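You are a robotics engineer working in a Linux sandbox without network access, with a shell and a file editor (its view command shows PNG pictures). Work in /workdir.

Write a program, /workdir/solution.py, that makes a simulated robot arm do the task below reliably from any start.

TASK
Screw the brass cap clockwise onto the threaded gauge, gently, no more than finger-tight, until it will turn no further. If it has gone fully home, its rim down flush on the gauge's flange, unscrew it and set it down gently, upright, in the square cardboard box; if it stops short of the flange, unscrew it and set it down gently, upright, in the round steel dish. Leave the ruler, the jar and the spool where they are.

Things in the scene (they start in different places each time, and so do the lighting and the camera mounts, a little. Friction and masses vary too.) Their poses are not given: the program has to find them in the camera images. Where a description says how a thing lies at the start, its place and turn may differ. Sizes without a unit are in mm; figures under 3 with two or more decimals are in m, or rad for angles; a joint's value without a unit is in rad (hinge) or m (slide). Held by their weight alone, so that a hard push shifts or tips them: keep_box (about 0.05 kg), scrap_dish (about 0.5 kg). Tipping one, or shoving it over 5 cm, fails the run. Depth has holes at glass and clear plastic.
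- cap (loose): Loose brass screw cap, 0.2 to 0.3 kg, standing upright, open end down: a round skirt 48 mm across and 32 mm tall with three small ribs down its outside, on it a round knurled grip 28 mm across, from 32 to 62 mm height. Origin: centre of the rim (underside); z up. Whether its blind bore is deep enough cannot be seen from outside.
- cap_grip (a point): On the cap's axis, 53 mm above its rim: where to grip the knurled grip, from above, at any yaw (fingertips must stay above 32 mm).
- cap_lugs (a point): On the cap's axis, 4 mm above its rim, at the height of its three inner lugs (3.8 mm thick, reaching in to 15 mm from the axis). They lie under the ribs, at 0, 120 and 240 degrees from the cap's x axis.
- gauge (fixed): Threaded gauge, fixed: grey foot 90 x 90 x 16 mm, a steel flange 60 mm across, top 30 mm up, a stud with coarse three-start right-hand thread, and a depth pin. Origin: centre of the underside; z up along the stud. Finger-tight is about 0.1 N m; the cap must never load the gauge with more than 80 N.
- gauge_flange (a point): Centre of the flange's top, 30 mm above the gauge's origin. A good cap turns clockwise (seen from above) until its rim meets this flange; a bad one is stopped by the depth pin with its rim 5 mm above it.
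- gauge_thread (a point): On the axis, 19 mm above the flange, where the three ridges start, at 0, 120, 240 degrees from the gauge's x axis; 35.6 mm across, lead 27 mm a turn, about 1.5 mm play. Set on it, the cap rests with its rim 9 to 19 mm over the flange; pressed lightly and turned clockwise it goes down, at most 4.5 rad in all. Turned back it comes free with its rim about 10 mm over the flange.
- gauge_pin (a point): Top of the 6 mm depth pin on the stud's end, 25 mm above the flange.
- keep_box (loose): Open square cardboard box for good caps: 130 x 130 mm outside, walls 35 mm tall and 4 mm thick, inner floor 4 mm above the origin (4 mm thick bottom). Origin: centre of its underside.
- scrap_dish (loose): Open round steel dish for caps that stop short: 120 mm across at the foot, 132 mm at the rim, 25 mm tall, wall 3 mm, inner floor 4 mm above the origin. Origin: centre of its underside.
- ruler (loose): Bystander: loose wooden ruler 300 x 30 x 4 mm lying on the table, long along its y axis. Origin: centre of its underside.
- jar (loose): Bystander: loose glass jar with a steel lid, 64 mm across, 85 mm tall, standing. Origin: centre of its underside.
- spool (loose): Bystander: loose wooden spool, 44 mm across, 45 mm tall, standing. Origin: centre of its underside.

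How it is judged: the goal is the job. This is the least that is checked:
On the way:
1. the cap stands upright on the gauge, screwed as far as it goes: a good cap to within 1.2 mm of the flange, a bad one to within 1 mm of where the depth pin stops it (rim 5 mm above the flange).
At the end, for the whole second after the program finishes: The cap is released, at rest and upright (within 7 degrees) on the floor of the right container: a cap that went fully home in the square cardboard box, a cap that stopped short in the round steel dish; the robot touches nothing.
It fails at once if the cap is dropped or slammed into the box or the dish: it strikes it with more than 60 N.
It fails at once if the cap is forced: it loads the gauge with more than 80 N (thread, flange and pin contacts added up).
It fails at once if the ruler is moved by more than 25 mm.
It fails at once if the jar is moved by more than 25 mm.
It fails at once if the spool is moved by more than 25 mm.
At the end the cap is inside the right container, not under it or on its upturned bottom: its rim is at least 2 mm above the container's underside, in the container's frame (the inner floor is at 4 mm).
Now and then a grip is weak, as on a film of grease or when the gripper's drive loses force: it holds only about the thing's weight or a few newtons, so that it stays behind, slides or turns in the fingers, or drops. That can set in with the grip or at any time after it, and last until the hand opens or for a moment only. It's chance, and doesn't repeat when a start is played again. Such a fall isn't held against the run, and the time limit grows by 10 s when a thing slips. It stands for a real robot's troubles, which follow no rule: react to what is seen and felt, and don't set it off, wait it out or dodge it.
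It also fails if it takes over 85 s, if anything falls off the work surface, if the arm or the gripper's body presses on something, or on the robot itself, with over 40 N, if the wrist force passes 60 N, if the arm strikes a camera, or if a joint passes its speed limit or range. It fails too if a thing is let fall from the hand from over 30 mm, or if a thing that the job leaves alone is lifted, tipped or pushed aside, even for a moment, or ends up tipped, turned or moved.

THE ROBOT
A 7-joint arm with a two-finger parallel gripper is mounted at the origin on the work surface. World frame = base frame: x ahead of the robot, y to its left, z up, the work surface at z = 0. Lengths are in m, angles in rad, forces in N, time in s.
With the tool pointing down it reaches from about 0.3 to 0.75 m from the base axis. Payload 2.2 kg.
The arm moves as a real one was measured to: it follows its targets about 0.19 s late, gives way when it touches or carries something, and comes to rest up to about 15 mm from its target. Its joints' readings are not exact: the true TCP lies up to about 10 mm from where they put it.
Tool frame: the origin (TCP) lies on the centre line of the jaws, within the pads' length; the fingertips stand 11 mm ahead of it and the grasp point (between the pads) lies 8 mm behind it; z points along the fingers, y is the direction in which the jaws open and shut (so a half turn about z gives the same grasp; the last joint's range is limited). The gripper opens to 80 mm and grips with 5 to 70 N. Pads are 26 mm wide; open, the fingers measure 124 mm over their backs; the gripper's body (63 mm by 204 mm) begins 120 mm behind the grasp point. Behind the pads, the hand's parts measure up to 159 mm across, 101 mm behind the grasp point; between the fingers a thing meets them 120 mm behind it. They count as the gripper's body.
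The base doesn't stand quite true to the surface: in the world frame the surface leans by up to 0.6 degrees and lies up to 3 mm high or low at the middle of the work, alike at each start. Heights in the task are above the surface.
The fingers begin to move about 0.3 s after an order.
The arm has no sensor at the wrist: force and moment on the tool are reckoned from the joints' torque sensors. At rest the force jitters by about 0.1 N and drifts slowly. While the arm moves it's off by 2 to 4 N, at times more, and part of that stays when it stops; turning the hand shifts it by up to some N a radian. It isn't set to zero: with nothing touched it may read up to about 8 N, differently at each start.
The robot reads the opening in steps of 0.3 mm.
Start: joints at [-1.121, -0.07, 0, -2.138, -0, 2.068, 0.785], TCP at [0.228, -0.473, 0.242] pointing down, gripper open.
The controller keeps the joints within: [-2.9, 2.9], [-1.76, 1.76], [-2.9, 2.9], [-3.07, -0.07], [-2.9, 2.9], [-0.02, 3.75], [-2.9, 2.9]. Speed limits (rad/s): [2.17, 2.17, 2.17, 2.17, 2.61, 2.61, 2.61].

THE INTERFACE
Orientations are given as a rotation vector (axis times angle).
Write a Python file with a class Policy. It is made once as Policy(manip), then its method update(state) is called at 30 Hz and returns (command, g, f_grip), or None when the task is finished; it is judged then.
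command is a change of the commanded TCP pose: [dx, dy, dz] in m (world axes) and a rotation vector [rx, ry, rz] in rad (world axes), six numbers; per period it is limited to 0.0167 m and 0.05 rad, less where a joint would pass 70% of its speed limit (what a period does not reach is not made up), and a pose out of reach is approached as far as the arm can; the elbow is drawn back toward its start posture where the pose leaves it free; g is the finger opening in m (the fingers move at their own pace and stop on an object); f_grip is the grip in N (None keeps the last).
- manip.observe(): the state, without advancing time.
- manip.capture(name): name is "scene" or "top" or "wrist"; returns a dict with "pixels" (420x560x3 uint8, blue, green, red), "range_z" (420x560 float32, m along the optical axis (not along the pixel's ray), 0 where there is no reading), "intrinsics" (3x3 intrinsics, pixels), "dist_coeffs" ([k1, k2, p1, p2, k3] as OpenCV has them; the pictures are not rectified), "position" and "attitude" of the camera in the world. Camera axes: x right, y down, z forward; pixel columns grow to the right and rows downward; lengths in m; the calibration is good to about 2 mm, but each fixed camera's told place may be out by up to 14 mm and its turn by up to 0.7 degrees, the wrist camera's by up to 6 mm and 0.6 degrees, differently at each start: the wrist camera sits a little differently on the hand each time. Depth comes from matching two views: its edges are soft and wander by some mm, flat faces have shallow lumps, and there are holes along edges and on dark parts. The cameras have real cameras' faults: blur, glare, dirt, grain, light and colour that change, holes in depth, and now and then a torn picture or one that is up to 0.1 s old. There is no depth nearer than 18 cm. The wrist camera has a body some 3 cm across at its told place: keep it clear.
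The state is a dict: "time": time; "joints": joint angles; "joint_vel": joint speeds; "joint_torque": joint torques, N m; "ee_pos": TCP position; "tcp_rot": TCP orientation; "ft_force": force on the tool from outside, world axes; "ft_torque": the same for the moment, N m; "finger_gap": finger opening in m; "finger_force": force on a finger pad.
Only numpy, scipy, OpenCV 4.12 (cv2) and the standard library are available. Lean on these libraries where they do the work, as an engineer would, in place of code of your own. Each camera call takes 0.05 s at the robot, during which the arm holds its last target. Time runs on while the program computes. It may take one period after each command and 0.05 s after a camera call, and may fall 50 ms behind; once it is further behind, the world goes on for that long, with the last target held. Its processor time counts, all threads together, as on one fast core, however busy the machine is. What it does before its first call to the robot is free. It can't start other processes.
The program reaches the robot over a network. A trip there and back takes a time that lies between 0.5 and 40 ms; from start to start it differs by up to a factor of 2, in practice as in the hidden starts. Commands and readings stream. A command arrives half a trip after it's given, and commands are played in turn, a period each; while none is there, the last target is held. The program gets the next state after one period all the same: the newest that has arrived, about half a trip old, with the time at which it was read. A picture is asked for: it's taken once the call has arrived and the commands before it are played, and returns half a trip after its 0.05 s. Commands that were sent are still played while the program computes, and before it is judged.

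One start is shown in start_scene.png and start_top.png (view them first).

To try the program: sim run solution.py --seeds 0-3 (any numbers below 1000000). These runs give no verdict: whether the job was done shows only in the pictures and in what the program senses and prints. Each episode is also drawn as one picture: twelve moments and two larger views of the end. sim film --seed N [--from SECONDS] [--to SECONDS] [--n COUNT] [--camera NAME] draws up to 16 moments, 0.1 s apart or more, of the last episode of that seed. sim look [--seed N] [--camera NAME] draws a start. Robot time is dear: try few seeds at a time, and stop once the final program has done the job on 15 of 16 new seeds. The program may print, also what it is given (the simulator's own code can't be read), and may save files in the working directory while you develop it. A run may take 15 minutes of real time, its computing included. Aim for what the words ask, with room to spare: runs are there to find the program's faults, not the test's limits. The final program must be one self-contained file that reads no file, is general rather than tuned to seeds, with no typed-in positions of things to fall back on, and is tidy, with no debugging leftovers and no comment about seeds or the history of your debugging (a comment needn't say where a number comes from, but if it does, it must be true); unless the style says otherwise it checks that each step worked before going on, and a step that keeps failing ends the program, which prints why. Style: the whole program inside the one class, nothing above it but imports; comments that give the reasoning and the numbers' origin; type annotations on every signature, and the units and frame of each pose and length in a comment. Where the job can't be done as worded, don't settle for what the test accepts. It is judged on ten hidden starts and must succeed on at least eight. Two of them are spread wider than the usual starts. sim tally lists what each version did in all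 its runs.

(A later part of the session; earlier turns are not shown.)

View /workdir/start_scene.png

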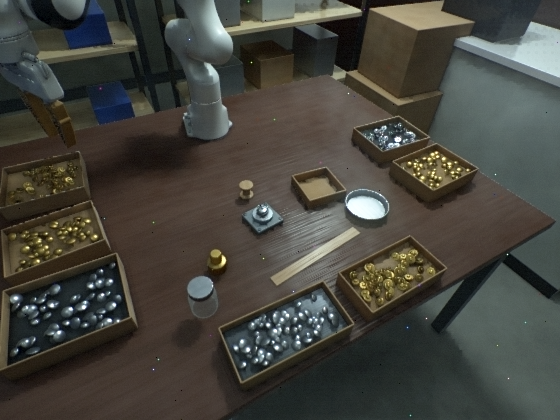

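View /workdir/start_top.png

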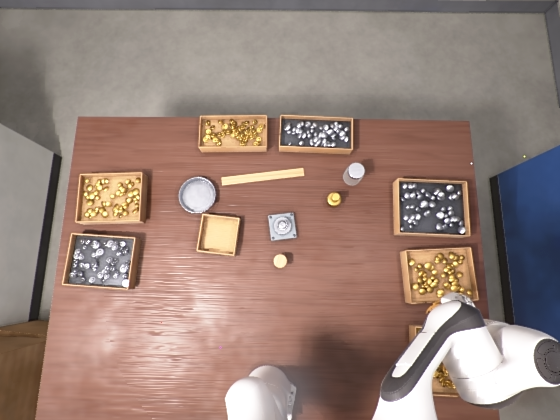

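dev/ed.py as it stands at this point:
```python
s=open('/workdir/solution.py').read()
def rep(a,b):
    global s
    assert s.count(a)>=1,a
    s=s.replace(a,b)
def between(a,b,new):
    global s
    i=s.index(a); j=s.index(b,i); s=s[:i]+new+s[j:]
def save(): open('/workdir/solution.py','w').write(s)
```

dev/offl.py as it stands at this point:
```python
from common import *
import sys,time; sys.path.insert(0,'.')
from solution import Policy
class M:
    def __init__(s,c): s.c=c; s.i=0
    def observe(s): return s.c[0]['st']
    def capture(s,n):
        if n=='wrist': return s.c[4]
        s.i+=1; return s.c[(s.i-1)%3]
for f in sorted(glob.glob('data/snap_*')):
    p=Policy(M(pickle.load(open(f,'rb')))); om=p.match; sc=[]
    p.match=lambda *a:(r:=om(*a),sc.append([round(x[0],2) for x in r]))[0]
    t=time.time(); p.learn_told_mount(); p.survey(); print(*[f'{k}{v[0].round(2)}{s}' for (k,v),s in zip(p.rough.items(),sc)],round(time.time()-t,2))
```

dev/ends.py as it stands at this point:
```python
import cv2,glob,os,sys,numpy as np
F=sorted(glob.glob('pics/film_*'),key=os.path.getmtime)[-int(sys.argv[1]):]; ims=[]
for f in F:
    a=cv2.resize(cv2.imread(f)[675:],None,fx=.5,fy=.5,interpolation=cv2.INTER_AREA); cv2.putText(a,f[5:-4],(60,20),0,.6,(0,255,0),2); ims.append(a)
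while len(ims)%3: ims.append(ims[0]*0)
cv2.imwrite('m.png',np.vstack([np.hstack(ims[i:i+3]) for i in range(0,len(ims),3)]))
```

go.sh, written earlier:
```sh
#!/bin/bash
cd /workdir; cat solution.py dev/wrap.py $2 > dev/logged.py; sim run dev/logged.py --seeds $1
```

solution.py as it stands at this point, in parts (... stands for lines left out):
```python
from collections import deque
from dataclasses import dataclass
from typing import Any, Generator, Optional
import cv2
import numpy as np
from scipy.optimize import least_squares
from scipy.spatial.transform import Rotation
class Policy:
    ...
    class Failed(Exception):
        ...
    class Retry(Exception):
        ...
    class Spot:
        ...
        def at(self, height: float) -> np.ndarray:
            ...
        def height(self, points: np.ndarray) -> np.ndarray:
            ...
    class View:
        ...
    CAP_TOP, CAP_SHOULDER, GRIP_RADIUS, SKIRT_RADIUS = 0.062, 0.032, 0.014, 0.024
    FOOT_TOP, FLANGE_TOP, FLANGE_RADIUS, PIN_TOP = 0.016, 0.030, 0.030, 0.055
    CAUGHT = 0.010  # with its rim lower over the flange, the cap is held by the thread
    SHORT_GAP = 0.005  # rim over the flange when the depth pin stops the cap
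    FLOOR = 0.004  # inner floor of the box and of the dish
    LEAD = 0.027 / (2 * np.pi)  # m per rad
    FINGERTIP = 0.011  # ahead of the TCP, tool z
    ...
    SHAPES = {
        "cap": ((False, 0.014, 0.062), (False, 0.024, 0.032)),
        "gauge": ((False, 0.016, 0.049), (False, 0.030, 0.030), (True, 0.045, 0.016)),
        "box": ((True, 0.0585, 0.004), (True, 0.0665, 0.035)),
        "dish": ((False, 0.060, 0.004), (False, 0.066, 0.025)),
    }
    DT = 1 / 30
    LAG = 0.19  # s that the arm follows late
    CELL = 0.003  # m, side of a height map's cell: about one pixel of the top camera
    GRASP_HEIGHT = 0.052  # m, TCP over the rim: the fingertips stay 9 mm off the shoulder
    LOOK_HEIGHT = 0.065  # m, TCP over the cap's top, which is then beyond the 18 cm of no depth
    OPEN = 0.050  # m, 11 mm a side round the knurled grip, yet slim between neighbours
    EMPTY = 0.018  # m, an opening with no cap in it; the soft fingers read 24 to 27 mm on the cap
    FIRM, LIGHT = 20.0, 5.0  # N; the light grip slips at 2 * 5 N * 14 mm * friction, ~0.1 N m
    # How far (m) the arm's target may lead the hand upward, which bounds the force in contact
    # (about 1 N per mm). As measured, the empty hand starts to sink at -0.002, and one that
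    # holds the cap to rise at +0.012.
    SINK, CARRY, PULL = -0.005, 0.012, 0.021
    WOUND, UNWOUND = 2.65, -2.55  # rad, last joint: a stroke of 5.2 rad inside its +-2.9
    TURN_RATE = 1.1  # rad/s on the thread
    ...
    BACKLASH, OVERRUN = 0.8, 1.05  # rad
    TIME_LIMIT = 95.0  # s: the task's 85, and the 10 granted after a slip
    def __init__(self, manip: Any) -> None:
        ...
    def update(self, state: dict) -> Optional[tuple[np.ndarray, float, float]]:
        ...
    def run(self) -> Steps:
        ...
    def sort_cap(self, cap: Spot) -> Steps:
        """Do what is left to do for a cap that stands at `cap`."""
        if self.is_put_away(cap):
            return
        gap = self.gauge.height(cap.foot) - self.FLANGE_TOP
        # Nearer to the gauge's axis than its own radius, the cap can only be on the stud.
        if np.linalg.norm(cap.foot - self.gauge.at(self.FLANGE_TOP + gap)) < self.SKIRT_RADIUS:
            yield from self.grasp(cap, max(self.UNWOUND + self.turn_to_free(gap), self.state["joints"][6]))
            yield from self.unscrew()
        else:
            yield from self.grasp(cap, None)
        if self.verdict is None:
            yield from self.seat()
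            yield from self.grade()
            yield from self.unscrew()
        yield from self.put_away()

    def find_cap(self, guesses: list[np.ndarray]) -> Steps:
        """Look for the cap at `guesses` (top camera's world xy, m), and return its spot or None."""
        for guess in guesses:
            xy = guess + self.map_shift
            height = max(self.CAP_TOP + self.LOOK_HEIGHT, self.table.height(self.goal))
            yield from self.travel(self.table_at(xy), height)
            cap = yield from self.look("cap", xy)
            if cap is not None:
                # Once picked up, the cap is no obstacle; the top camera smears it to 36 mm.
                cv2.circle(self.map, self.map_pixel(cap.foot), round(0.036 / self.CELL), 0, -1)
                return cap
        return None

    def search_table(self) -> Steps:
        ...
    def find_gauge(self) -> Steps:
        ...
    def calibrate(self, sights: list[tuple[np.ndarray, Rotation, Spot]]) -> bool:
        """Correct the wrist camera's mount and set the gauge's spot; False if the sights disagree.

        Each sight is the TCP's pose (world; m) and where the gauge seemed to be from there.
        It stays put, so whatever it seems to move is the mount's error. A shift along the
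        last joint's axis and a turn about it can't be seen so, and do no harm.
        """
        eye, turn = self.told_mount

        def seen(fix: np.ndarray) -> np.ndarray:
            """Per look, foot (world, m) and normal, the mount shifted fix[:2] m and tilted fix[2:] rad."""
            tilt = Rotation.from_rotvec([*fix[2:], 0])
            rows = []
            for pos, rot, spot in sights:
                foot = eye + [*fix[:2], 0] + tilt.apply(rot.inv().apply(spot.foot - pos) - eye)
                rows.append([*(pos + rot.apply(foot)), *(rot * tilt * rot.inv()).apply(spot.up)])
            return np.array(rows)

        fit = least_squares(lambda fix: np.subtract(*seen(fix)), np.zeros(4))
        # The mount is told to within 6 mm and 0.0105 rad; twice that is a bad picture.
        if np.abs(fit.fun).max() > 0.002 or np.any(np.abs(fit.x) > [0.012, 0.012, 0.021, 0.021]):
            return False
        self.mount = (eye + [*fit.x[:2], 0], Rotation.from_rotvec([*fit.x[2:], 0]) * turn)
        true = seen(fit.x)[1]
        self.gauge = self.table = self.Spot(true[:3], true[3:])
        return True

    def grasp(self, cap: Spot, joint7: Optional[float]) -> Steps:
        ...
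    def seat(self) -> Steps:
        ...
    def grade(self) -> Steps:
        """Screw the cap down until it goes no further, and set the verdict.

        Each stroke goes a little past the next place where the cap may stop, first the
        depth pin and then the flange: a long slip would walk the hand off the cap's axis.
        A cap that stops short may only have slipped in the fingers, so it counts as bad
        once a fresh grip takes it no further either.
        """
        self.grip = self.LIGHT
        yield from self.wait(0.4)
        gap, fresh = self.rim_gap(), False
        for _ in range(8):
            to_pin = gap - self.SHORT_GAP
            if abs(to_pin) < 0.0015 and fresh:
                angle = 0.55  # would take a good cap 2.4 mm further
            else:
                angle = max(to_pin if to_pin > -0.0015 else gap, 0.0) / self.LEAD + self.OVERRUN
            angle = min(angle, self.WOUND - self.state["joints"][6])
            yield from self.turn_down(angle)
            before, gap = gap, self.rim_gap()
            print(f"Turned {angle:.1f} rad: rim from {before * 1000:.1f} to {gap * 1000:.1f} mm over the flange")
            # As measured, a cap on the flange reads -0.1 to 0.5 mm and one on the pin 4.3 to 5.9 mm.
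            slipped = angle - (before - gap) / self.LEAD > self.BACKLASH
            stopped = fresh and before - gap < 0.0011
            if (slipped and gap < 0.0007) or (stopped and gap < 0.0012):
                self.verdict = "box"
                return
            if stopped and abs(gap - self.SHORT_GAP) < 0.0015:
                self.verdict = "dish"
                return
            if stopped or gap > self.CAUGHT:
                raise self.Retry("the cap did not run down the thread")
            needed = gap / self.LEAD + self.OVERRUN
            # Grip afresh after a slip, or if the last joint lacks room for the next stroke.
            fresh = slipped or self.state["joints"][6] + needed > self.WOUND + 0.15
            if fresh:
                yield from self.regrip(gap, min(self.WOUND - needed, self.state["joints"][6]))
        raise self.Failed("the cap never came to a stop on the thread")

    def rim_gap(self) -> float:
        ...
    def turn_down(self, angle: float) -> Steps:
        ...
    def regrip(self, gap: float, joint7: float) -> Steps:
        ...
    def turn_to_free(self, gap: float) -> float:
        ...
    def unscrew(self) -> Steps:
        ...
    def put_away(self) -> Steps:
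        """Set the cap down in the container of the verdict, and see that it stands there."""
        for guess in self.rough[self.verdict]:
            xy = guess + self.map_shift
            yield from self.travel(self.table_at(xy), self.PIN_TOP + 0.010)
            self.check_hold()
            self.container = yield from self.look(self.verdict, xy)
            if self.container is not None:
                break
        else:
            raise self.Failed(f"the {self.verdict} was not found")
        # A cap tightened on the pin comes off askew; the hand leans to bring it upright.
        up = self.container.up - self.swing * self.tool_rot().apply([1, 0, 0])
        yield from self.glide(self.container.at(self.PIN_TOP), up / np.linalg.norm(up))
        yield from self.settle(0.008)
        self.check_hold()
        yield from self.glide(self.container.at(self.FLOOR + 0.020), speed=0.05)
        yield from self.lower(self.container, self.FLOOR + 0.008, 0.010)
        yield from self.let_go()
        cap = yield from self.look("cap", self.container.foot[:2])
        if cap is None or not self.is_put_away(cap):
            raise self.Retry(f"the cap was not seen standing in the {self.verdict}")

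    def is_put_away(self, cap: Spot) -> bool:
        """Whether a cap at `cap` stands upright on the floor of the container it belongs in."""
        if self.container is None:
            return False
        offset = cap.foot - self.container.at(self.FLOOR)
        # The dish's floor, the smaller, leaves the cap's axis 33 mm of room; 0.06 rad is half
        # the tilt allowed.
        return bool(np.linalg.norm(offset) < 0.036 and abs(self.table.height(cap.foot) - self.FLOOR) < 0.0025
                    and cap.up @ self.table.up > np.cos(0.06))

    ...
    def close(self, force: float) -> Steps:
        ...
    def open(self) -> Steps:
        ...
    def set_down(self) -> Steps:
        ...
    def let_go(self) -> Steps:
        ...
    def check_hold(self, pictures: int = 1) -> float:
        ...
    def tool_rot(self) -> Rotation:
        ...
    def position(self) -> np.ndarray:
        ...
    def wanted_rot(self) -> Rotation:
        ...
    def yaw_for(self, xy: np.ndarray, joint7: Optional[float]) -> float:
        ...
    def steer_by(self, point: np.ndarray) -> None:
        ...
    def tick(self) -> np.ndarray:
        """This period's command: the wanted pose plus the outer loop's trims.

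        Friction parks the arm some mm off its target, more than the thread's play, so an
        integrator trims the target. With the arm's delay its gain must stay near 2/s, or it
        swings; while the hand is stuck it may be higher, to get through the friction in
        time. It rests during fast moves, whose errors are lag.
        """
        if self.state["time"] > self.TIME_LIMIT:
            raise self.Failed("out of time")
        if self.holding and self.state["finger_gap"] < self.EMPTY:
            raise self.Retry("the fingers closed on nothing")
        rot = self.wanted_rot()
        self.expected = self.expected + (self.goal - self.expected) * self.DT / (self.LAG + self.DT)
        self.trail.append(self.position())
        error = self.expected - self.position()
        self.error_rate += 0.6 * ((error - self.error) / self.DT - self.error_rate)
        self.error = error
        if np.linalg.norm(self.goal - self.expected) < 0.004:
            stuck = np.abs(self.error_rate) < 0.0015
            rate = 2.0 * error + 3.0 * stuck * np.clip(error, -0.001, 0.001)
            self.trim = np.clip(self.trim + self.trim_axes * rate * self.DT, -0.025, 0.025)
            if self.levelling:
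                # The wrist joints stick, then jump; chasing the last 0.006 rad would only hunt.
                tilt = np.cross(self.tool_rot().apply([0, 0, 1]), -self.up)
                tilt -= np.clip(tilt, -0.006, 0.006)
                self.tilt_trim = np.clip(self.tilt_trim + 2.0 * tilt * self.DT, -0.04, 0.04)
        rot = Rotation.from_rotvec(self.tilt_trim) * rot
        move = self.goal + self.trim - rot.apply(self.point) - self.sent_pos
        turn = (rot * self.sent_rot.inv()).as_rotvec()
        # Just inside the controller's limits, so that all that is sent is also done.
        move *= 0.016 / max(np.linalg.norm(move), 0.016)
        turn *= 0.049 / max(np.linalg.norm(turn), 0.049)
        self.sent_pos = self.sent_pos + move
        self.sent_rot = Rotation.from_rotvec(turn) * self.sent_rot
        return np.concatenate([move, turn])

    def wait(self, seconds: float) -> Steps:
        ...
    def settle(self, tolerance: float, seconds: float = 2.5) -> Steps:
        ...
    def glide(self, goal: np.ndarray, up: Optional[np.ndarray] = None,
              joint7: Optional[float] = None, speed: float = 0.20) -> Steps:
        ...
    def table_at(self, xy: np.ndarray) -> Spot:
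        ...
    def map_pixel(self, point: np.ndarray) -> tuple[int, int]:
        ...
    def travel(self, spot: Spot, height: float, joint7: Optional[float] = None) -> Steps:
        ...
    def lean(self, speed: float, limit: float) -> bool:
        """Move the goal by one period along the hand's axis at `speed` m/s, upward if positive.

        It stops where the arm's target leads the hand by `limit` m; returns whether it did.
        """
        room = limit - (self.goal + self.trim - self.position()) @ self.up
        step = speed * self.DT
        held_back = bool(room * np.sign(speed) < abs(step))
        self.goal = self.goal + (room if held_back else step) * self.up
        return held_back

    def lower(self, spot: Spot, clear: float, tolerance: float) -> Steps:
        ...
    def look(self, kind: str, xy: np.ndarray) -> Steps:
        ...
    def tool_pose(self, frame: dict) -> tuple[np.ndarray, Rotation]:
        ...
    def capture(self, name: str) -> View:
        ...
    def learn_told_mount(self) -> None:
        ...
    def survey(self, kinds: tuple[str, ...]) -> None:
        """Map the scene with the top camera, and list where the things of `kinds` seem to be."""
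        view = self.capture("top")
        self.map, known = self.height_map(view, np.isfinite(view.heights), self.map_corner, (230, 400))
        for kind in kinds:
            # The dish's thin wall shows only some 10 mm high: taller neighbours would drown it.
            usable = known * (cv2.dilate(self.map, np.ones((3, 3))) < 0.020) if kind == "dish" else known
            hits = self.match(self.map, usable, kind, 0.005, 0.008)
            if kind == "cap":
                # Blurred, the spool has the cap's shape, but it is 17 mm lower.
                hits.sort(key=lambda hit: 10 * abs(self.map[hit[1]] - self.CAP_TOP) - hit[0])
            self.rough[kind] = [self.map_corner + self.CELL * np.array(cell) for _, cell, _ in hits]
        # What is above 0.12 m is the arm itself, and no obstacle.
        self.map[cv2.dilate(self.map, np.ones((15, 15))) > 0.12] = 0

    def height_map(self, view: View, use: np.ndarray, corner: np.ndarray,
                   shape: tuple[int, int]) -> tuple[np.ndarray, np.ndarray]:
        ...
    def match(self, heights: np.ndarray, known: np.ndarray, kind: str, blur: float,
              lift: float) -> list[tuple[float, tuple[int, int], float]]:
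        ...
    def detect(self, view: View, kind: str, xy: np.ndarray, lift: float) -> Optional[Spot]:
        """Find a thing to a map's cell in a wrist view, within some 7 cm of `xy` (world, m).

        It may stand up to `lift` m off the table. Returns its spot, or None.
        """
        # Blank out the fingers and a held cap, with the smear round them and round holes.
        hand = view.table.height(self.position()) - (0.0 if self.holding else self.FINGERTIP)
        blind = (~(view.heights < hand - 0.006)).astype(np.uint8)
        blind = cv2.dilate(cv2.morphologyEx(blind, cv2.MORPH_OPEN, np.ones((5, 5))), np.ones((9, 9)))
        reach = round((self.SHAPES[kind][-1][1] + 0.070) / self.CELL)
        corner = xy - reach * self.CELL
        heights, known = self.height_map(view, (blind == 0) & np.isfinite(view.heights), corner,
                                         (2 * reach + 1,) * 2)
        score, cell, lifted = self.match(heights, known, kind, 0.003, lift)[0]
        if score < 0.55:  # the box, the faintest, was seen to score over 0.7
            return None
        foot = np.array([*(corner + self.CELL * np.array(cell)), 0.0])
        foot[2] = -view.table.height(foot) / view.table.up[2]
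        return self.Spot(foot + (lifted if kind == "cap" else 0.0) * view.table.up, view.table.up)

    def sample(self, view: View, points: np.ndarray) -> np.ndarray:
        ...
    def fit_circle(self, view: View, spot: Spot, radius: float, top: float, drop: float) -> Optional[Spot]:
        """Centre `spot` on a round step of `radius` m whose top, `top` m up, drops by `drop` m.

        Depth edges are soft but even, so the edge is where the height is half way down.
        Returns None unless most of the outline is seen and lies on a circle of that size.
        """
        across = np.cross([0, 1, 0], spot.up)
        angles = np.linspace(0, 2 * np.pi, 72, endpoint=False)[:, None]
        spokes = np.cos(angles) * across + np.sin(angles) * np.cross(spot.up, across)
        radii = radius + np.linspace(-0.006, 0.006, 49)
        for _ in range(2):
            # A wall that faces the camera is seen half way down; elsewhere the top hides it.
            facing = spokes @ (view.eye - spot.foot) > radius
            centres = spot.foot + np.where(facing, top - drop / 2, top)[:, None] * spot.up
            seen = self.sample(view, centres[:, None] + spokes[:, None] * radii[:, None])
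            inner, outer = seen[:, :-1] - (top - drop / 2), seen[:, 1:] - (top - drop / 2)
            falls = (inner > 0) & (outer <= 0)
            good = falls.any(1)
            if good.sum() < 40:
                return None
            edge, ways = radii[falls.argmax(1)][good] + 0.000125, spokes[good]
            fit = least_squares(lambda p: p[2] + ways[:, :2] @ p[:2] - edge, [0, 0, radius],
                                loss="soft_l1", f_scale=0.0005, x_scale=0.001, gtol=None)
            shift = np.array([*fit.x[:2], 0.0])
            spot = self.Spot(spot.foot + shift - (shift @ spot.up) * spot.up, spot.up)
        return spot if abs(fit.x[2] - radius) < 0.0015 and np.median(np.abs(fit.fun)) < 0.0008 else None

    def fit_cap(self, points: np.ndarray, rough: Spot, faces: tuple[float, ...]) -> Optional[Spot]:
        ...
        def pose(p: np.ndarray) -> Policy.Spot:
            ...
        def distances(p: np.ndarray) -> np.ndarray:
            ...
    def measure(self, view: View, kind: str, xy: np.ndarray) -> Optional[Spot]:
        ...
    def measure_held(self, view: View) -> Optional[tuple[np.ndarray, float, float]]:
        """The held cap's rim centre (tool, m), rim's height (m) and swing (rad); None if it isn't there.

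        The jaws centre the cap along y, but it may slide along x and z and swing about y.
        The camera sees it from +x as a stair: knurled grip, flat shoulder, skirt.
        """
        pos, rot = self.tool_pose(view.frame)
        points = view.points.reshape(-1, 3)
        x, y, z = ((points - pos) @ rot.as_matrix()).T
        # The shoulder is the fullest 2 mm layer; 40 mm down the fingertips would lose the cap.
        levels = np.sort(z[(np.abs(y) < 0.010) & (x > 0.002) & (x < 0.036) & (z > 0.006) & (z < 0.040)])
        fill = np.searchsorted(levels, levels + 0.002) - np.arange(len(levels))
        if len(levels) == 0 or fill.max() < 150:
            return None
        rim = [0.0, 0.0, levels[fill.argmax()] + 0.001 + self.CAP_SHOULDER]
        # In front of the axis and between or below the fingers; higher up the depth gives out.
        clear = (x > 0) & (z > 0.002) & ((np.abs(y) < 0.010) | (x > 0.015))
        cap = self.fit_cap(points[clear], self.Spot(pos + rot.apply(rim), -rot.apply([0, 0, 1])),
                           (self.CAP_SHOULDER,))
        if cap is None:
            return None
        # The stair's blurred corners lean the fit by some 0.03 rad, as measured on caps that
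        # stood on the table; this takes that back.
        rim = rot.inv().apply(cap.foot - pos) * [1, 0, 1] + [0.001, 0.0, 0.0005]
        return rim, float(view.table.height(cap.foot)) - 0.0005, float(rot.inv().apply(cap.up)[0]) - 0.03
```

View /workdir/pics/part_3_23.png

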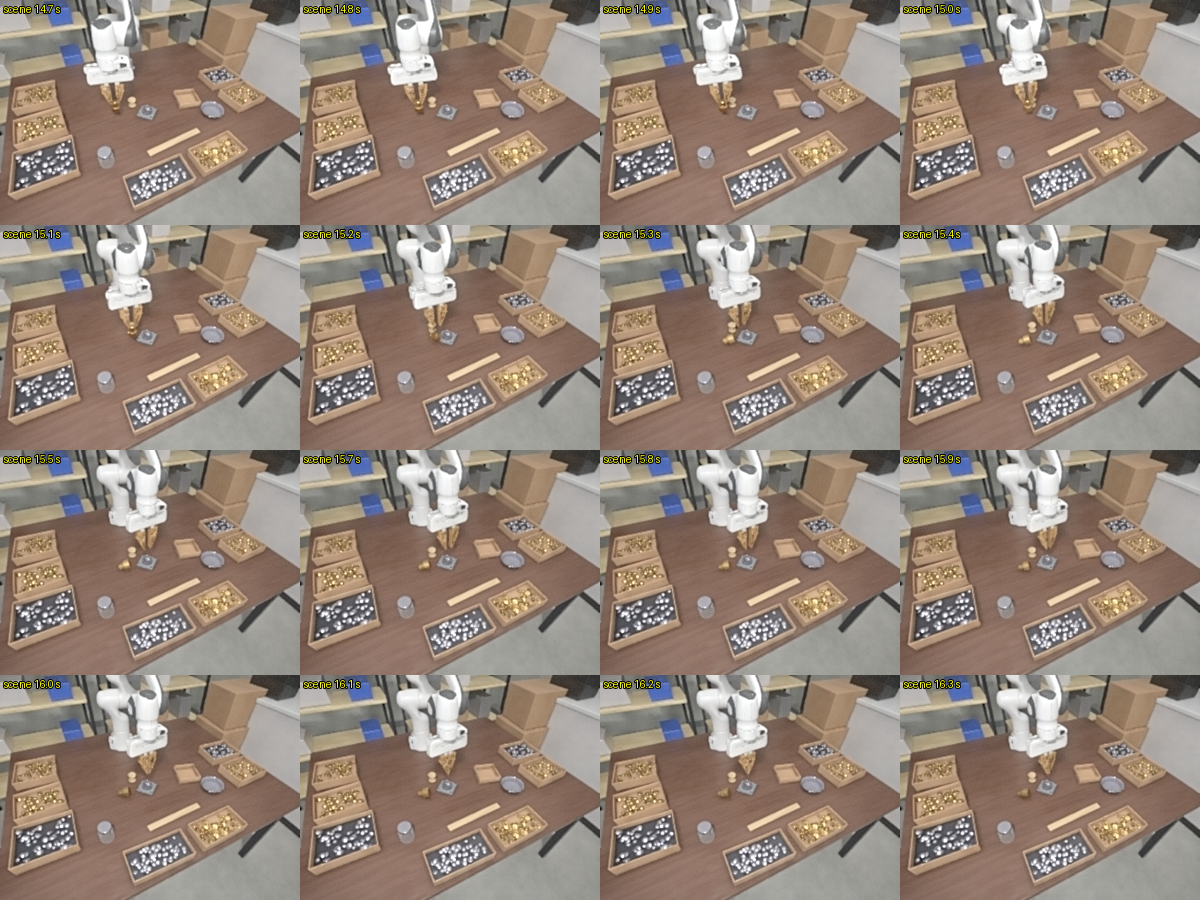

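```bash
cd /workdir && cat > dev/e21.py <<'EOF'
from ed import *
rep('''        for guess in guesses:
            xy = guess + self.map_shift
            height = max(self.CAP_TOP + self.LOOK_HEIGHT, self.table.height(self.goal))
''','''        # A hand that is high stays high enough to see a cap that was left on the stud.
        height = self.CAP_TOP + self.LOOK_HEIGHT
        height = float(np.clip(self.table.height(self.goal), height, height + self.PIN_TOP))
        for guess in guesses:
            xy = guess + self.map_shift
''')
save()
EOF
cd dev && python3 e21.py && cd ..
cat dev/drop.py > dev/dropD.py; cat >> dev/dropD.py <<'EOF'
    _n=0; _dur=2.0
    def _cond(s,w,st):
        if 'unscrew' in w and s.state['joint_vel'][6]<-0.5: s._n+=1
        return s._n>15
EOF
cat dev/drop.py > dev/dropE.py; cat >> dev/dropE.py <<'EOF'
    _n=0; _dur=0.4
    def _cond(s,w,st):
        if 'seat/travel/settle' in w: s._n+=1
        return s._n>6
EOF
dev/go.sh 25 dev/dropD.py; dev/go.sh 26 dev/dropE.py
```

```text
seed 25: ran (59.89 s, 0.67 s of it while the program computed)
  peaks (forces smoothed over 0.04 s; joint_speed as a share of its limit): {'wrist_N': 4.22, 'joint_speed': 0.53}
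  printed:
    id 2909306684
    Turned 2.6 rad: rim from 11.7 to 4.6 mm over the flange
    Turned 0.6 rad: rim from 4.6 to 4.4 mm over the flange
    DEV RELEASE at 34.5 sort_cap/unscrew
    At 37.0 s the fingers closed on nothing; looking for the cap again
    Done: the cap stands in the dish
seed 25 drawn, picture: /workdir/pics/film_54_25.png
1 run
seed 26: ran (56.72 s, 0.81 s of it while the program computed)
  peaks (forces smoothed over 0.04 s; joint_speed as a share of its limit): {'wrist_N': 8.15, 'joint_speed': 0.53}
  printed:
    id 9220468040
    DEV RELEASE at 15.1 sort_cap/seat/travel/settle
    At 16.0 s the fingers closed on nothing; looking for the cap again
    Turned 3.9 rad: rim from 17.0 to 2.2 mm over the flange
    Turned 1.6 rad: rim from 2.2 to 0.4 mm over the flange
    Done: the cap stands in the box
seed 26 drawn, picture: /workdir/pics/film_55_26.png
1 run
```

```bash
cd /workdir && cat > dev/e22.py <<'EOF'
from ed import *
rep("# Once picked up, the cap is no obstacle; the top camera smears it to 36 mm.","# Once picked up, the cap is no obstacle; 12 mm round it allow for the map's blur.")
rep("# N; the light grip slips at 2 * 5 N * 14 mm * friction, ~0.1 N m","# N; the light grip slips at 2 * 5 N * 14 mm * friction: 0.1 N m at 0.7")
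rep('''        fit = least_squares(lambda fix: np.subtract(*seen(fix)), np.zeros(4))
''','''        def disagreement(fix: np.ndarray) -> np.ndarray:
            """Between the two looks' feet (m) and normals."""
            return np.subtract(*seen(fix))

        fit = least_squares(disagreement, np.zeros(4))
''')
rep('''                hits.sort(key=lambda hit: 10 * abs(self.map[hit[1]] - self.CAP_TOP) - hit[0])
''','''                misfits = [10 * abs(self.map[cell] - self.CAP_TOP) - score for score, cell, _ in hits]
                hits = [hits[i] for i in np.argsort(misfits)]
''')
rep('''        radii = radius + np.linspace(-0.006, 0.006, 49)
        for _ in range(2):
''','''        radii = radius + np.linspace(-0.006, 0.006, 49)  # m, 0.25 mm apart

        def misses(p: np.ndarray, ways: np.ndarray, edge: np.ndarray) -> np.ndarray:
            """Of the `edge` (m along `ways`) from a circle shifted p[:2] m (world xy) with radius p[2] m."""
            return p[2] + ways[:, :2] @ p[:2] - edge

        for _ in range(2):
''')
rep('''            edge, ways = radii[falls.argmax(1)][good] + 0.000125, spokes[good]
            fit = least_squares(lambda p: p[2] + ways[:, :2] @ p[:2] - edge, [0, 0, radius],
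''','''            edge = radii[falls.argmax(1)][good] + 0.000125  # m, half way to the next sample
            fit = least_squares(misses, [0, 0, radius], args=(spokes[good], edge),
''')
rep('''        for guess in self.rough[self.verdict]:
            xy = guess + self.map_shift
''','''        for guess in self.rough[self.verdict]:
            xy = guess + self.map_shift  # world, m
''')
rep('''        yield from self.glide(self.container.at(self.PIN_TOP), up / np.linalg.norm(up))
''','''        yield from self.glide(self.container.at(0.055), up / np.linalg.norm(up))  # m, 20 mm over the walls
''')
rep('''        yield from self.glide(self.container.at(self.FLOOR + 0.020), speed=0.05)
''','''        # The last 20 mm go slowly, so that the cap touches down gently.
        yield from self.glide(self.container.at(self.FLOOR + 0.020), speed=0.05)
''')
rep('''        gap = self.gauge.height(cap.foot) - self.FLANGE_TOP
''','''        gap = self.gauge.height(cap.foot) - self.FLANGE_TOP  # m
''')
rep('''        for guess in guesses:
            xy = guess + self.map_shift
''','''        for guess in guesses:
            xy = guess + self.map_shift  # world, m
''')
rep('''            to_pin = gap - self.SHORT_GAP
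''','''            to_pin = gap - self.SHORT_GAP  # m
''')
rep("angle = 0.55  # would take","angle = 0.55  # rad; would take")
rep("        offset = cap.foot - self.container.at(self.FLOOR)\n","        offset = cap.foot - self.container.at(self.FLOOR)  # world, m\n")
rep("        x, y, z = ((points - pos) @ rot.as_matrix()).T\n","        x, y, z = ((points - pos) @ rot.as_matrix()).T  # tool, m\n")
rep("        rim = [0.0, 0.0, levels[fill.argmax()] + 0.001 + self.CAP_SHOULDER]\n","        rim = [0.0, 0.0, levels[fill.argmax()] + 0.001 + self.CAP_SHOULDER]  # tool, m\n")
rep("        hand = view.table.height(self.position()) - (0.0 if self.holding else self.FINGERTIP)\n","        hand = view.table.height(self.position()) - (0.0 if self.holding else self.FINGERTIP)  # m\n")
rep("        corner = xy - reach * self.CELL\n","        corner = xy - reach * self.CELL  # world xy, m\n")
rep("        move = self.goal + self.trim - rot.apply(self.point) - self.sent_pos\n        turn = (rot * self.sent_rot.inv()).as_rotvec()\n","        move = self.goal + self.trim - rot.apply(self.point) - self.sent_pos  # world, m\n        turn = (rot * self.sent_rot.inv()).as_rotvec()  # world, rad\n")
rep("        room = limit - (self.goal + self.trim - self.position()) @ self.up\n","        room = limit - (self.goal + self.trim - self.position()) @ self.up  # m\n")
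save()
EOF
cd dev && python3 e22.py && cd .. && awk 'length>120{print FNR": "length}' solution.py; grep -n "lambda" solution.py; python3 -m pyflakes solution.py 2>&1 | head; python3 dev/offl.py | head -3 && md5sum solution.py && sim run solution.py --seeds 100-103 && python3 dev/ends.py 6
```

```text
22e7c01d4f9102b9676c72cd3c081e9c  solution.py
seed 100: ran (48.01 s, 0.84 s of it while the program computed)
  peaks (forces smoothed over 0.04 s; joint_speed as a share of its limit): {'wrist_N': 7.91, 'joint_speed': 0.53}
  printed:
    Turned 2.6 rad: rim from 11.7 to 0.8 mm over the flange
    Turned 1.2 rad: rim from 0.8 to 0.1 mm over the flange
    Done: the cap stands in the box
seed 101: ran (49.75 s, 0.84 s of it while the program computed)
  peaks (forces smoothed over 0.04 s; joint_speed as a share of its limit): {'wrist_N': 7.15, 'joint_speed': 0.53}
  printed:
    Turned 2.6 rad: rim from 11.5 to 1.5 mm over the flange
    Turned 1.4 rad: rim from 1.5 to 0.0 mm over the flange
    Done: the cap stands in the box
seed 102: ran (53.01 s, 0.81 s of it while the program computed)
  peaks (forces smoothed over 0.04 s; joint_speed as a share of its limit): {'wrist_N': 10.0, 'joint_speed': 0.54}
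  printed:
    At 15.6 s the fingers closed on nothing; looking for the cap again
    Turned 3.7 rad: rim from 16.2 to 1.2 mm over the flange
    Turned 1.3 rad: rim from 1.2 to -0.2 mm over the flange
    Done: the cap stands in the box
seed 103: ran (44.95 s, 0.86 s of it while the program computed)
  peaks (forces smoothed over 0.04 s; joint_speed as a share of its limit): {'wrist_N': 9.87, 'joint_speed': 0.54}
  printed:
    Turned 4.0 rad: rim from 17.5 to 1.2 mm over the flange
    Turned 1.3 rad: rim from 1.2 to 0.5 mm over the flange
    Done: the cap stands in the box
seed 100 drawn, picture: /workdir/pics/film_59_100.png
seed 101 drawn, picture: /workdir/pics/film_59_101.png
seed 102 drawn, picture: /workdir/pics/film_59_102.png
seed 103 drawn, picture: /workdir/pics/film_59_103.png
4 run
Traceback (most recent call last):
  File "/workdir/dev/offl.py", line 13, in <module>
    t=time.time(); p.learn_told_mount(); p.survey(); print(*[f'{k}{v[0].round(2)}{s}' for (k,v),s in zip(p.rough.items(),sc)],round(time.time()-t,2))
                                         ~~~~~~~~^^
TypeError: Policy.survey() missing 1 required positional argument: 'kinds'
```

View /workdir/m.png

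```bash
cd /workdir && sim film --seed 102 --from 12.6 --to 16.4 --n 16 --camera wrist; sim tally | tail -3
```

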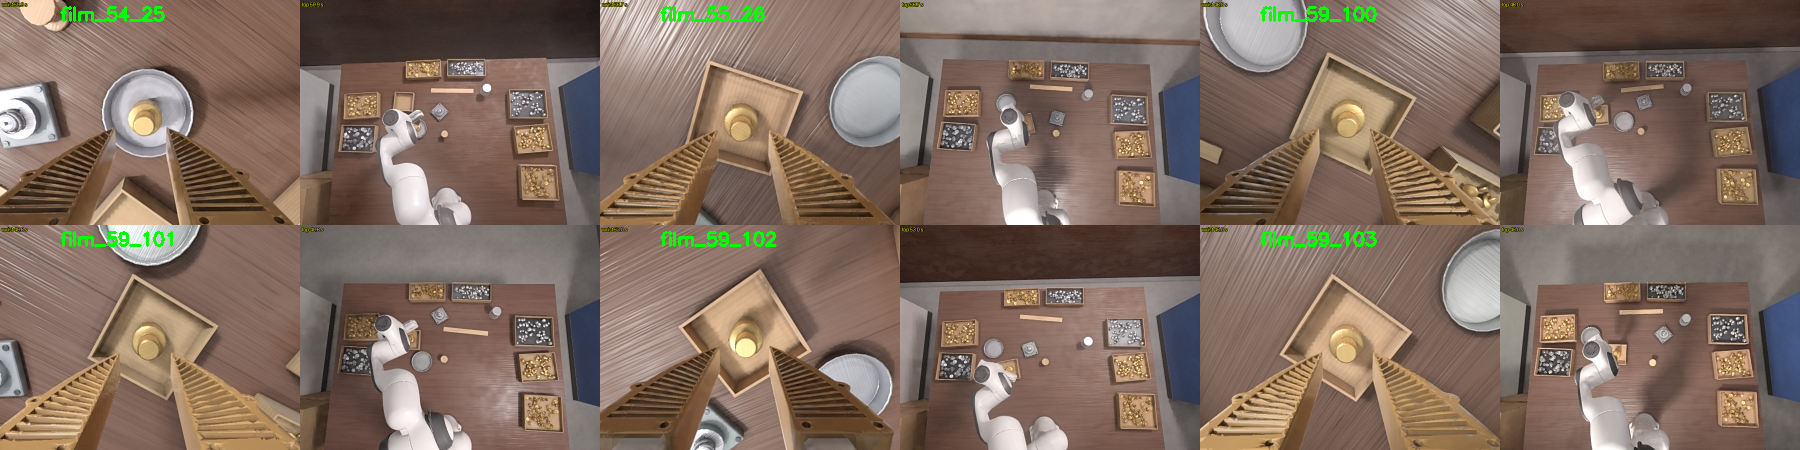

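```text
picture: /workdir/pics/part_4_102.png
version 16, dev/logged.py: 1 runs, on seeds 25; peak wrist force 4 N, highest fall 0 mm, largest shift of a thing to be left alone 0 mm
version 17, dev/logged.py: 1 runs, on seeds 26; peak wrist force 8 N, highest fall 39 mm, largest shift of a thing to be left alone 0 mm
version 18, solution.py as it stands: 4 runs, on seeds 100-103; peak wrist force 10 N, highest fall 0 mm, largest shift of a thing to be left alone 0 mm
```

View /workdir/pics/part_4_102.png

```bash
cd /workdir && sim run solution.py --seeds 104-109 && python3 dev/ends.py 6
```

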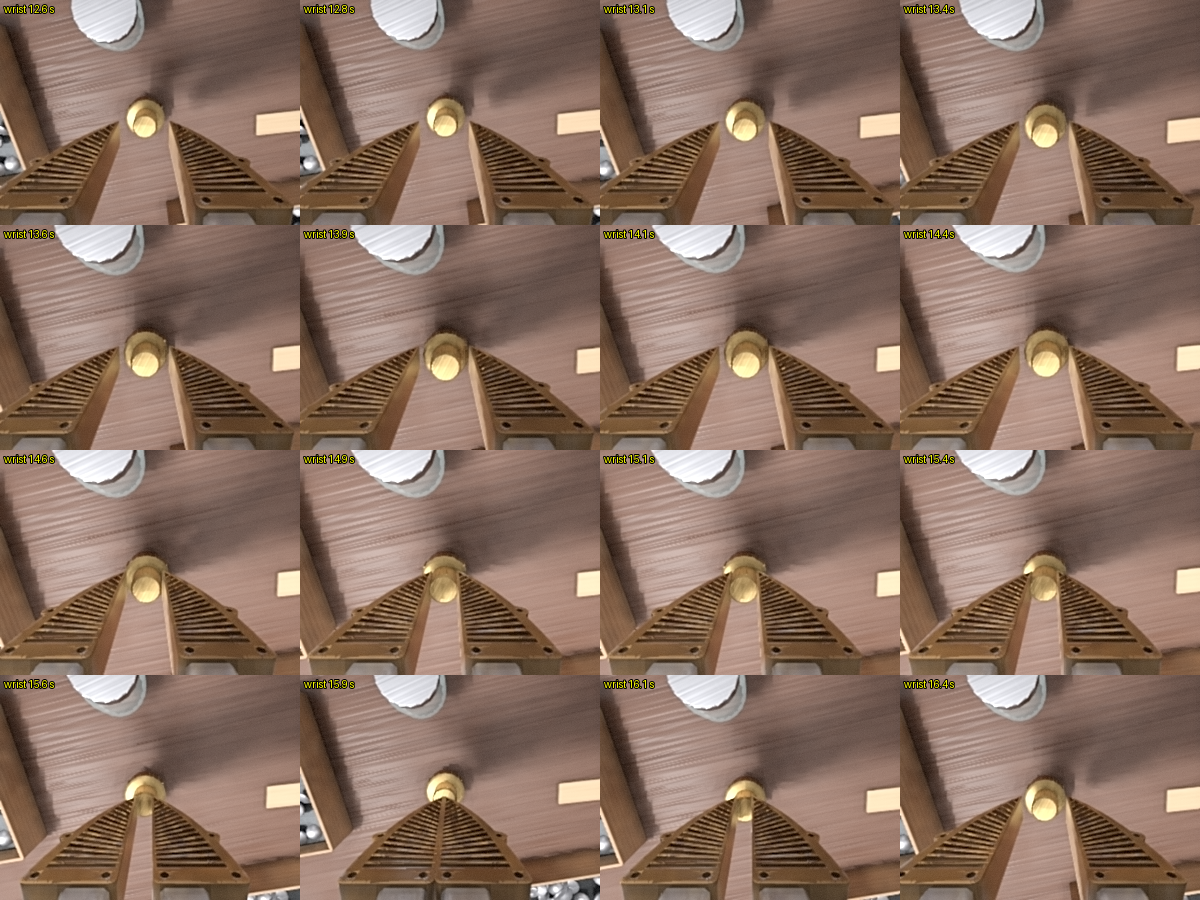

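```text
seed 104: ran (52.83 s, 0.81 s of it while the program computed)
  peaks (forces smoothed over 0.04 s; joint_speed as a share of its limit): {'wrist_N': 6.89, 'joint_speed': 0.53}
  printed:
    Turned 3.1 rad: rim from 13.9 to 7.1 mm over the flange
    Turned 1.5 rad: rim from 7.1 to 1.6 mm over the flange
    Turned 1.4 rad: rim from 1.6 to 0.5 mm over the flange
    Done: the cap stands in the box
seed 105: ran (66.02 s, 0.87 s of it while the program computed)
  peaks (forces smoothed over 0.04 s; joint_speed as a share of its limit): {'wrist_N': 9.9, 'joint_speed': 0.53}
  printed:
    At 19.8 s the fingers closed on nothing; looking for the cap again
    At 27.8 s the fingers closed on nothing; looking for the cap again
    Turned 3.6 rad: rim from 15.9 to 0.8 mm over the flange
    Turned 1.2 rad: rim from 0.8 to 0.1 mm over the flange
    Done: the cap stands in the box
seed 106: ran (50.36 s, 0.7 s of it while the program computed)
  peaks (forces smoothed over 0.04 s; joint_speed as a share of its limit): {'wrist_N': 4.87, 'joint_speed': 0.53}
  printed:
    Turned 4.0 rad: rim from 17.7 to 4.7 mm over the flange
    Turned 0.6 rad: rim from 4.7 to 4.7 mm over the flange
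    Done: the cap stands in the dish
seed 107: ran (47.72 s, 0.61 s of it while the program computed)
  peaks (forces smoothed over 0.04 s; joint_speed as a share of its limit): {'wrist_N': 4.3, 'joint_speed': 0.54}
  printed:
    Turned 3.3 rad: rim from 14.6 to 4.2 mm over the flange
    Turned 0.6 rad: rim from 4.2 to 4.5 mm over the flange
    Done: the cap stands in the dish
seed 108: ran (52.97 s, 0.61 s of it while the program computed)
  peaks (forces smoothed over 0.04 s; joint_speed as a share of its limit): {'wrist_N': 7.71, 'joint_speed': 0.53}
  printed:
    Turned 2.1 rad: rim from 9.7 to 4.6 mm over the flange
    Turned 0.6 rad: rim from 4.6 to 4.9 mm over the flange
    Done: the cap stands in the dish
seed 109: ran (51.71 s, 0.62 s of it while the program computed)
  peaks (forces smoothed over 0.04 s; joint_speed as a share of its limit): {'wrist_N': 3.66, 'joint_speed': 0.53}
  printed:
    Turned 4.1 rad: rim from 17.9 to 4.7 mm over the flange
    Turned 0.6 rad: rim from 4.7 to 5.0 mm over the flange
    Done: the cap stands in the dish
seed 104 drawn, picture: /workdir/pics/film_65_104.png
seed 105 drawn, picture: /workdir/pics/film_65_105.png
seed 106 drawn, picture: /workdir/pics/film_65_106.png
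seed 107 drawn, picture: /workdir/pics/film_65_107.png
seed 108 drawn, picture: /workdir/pics/film_65_108.png
seed 109 drawn, picture: /workdir/pics/film_65_109.png
6 run
```

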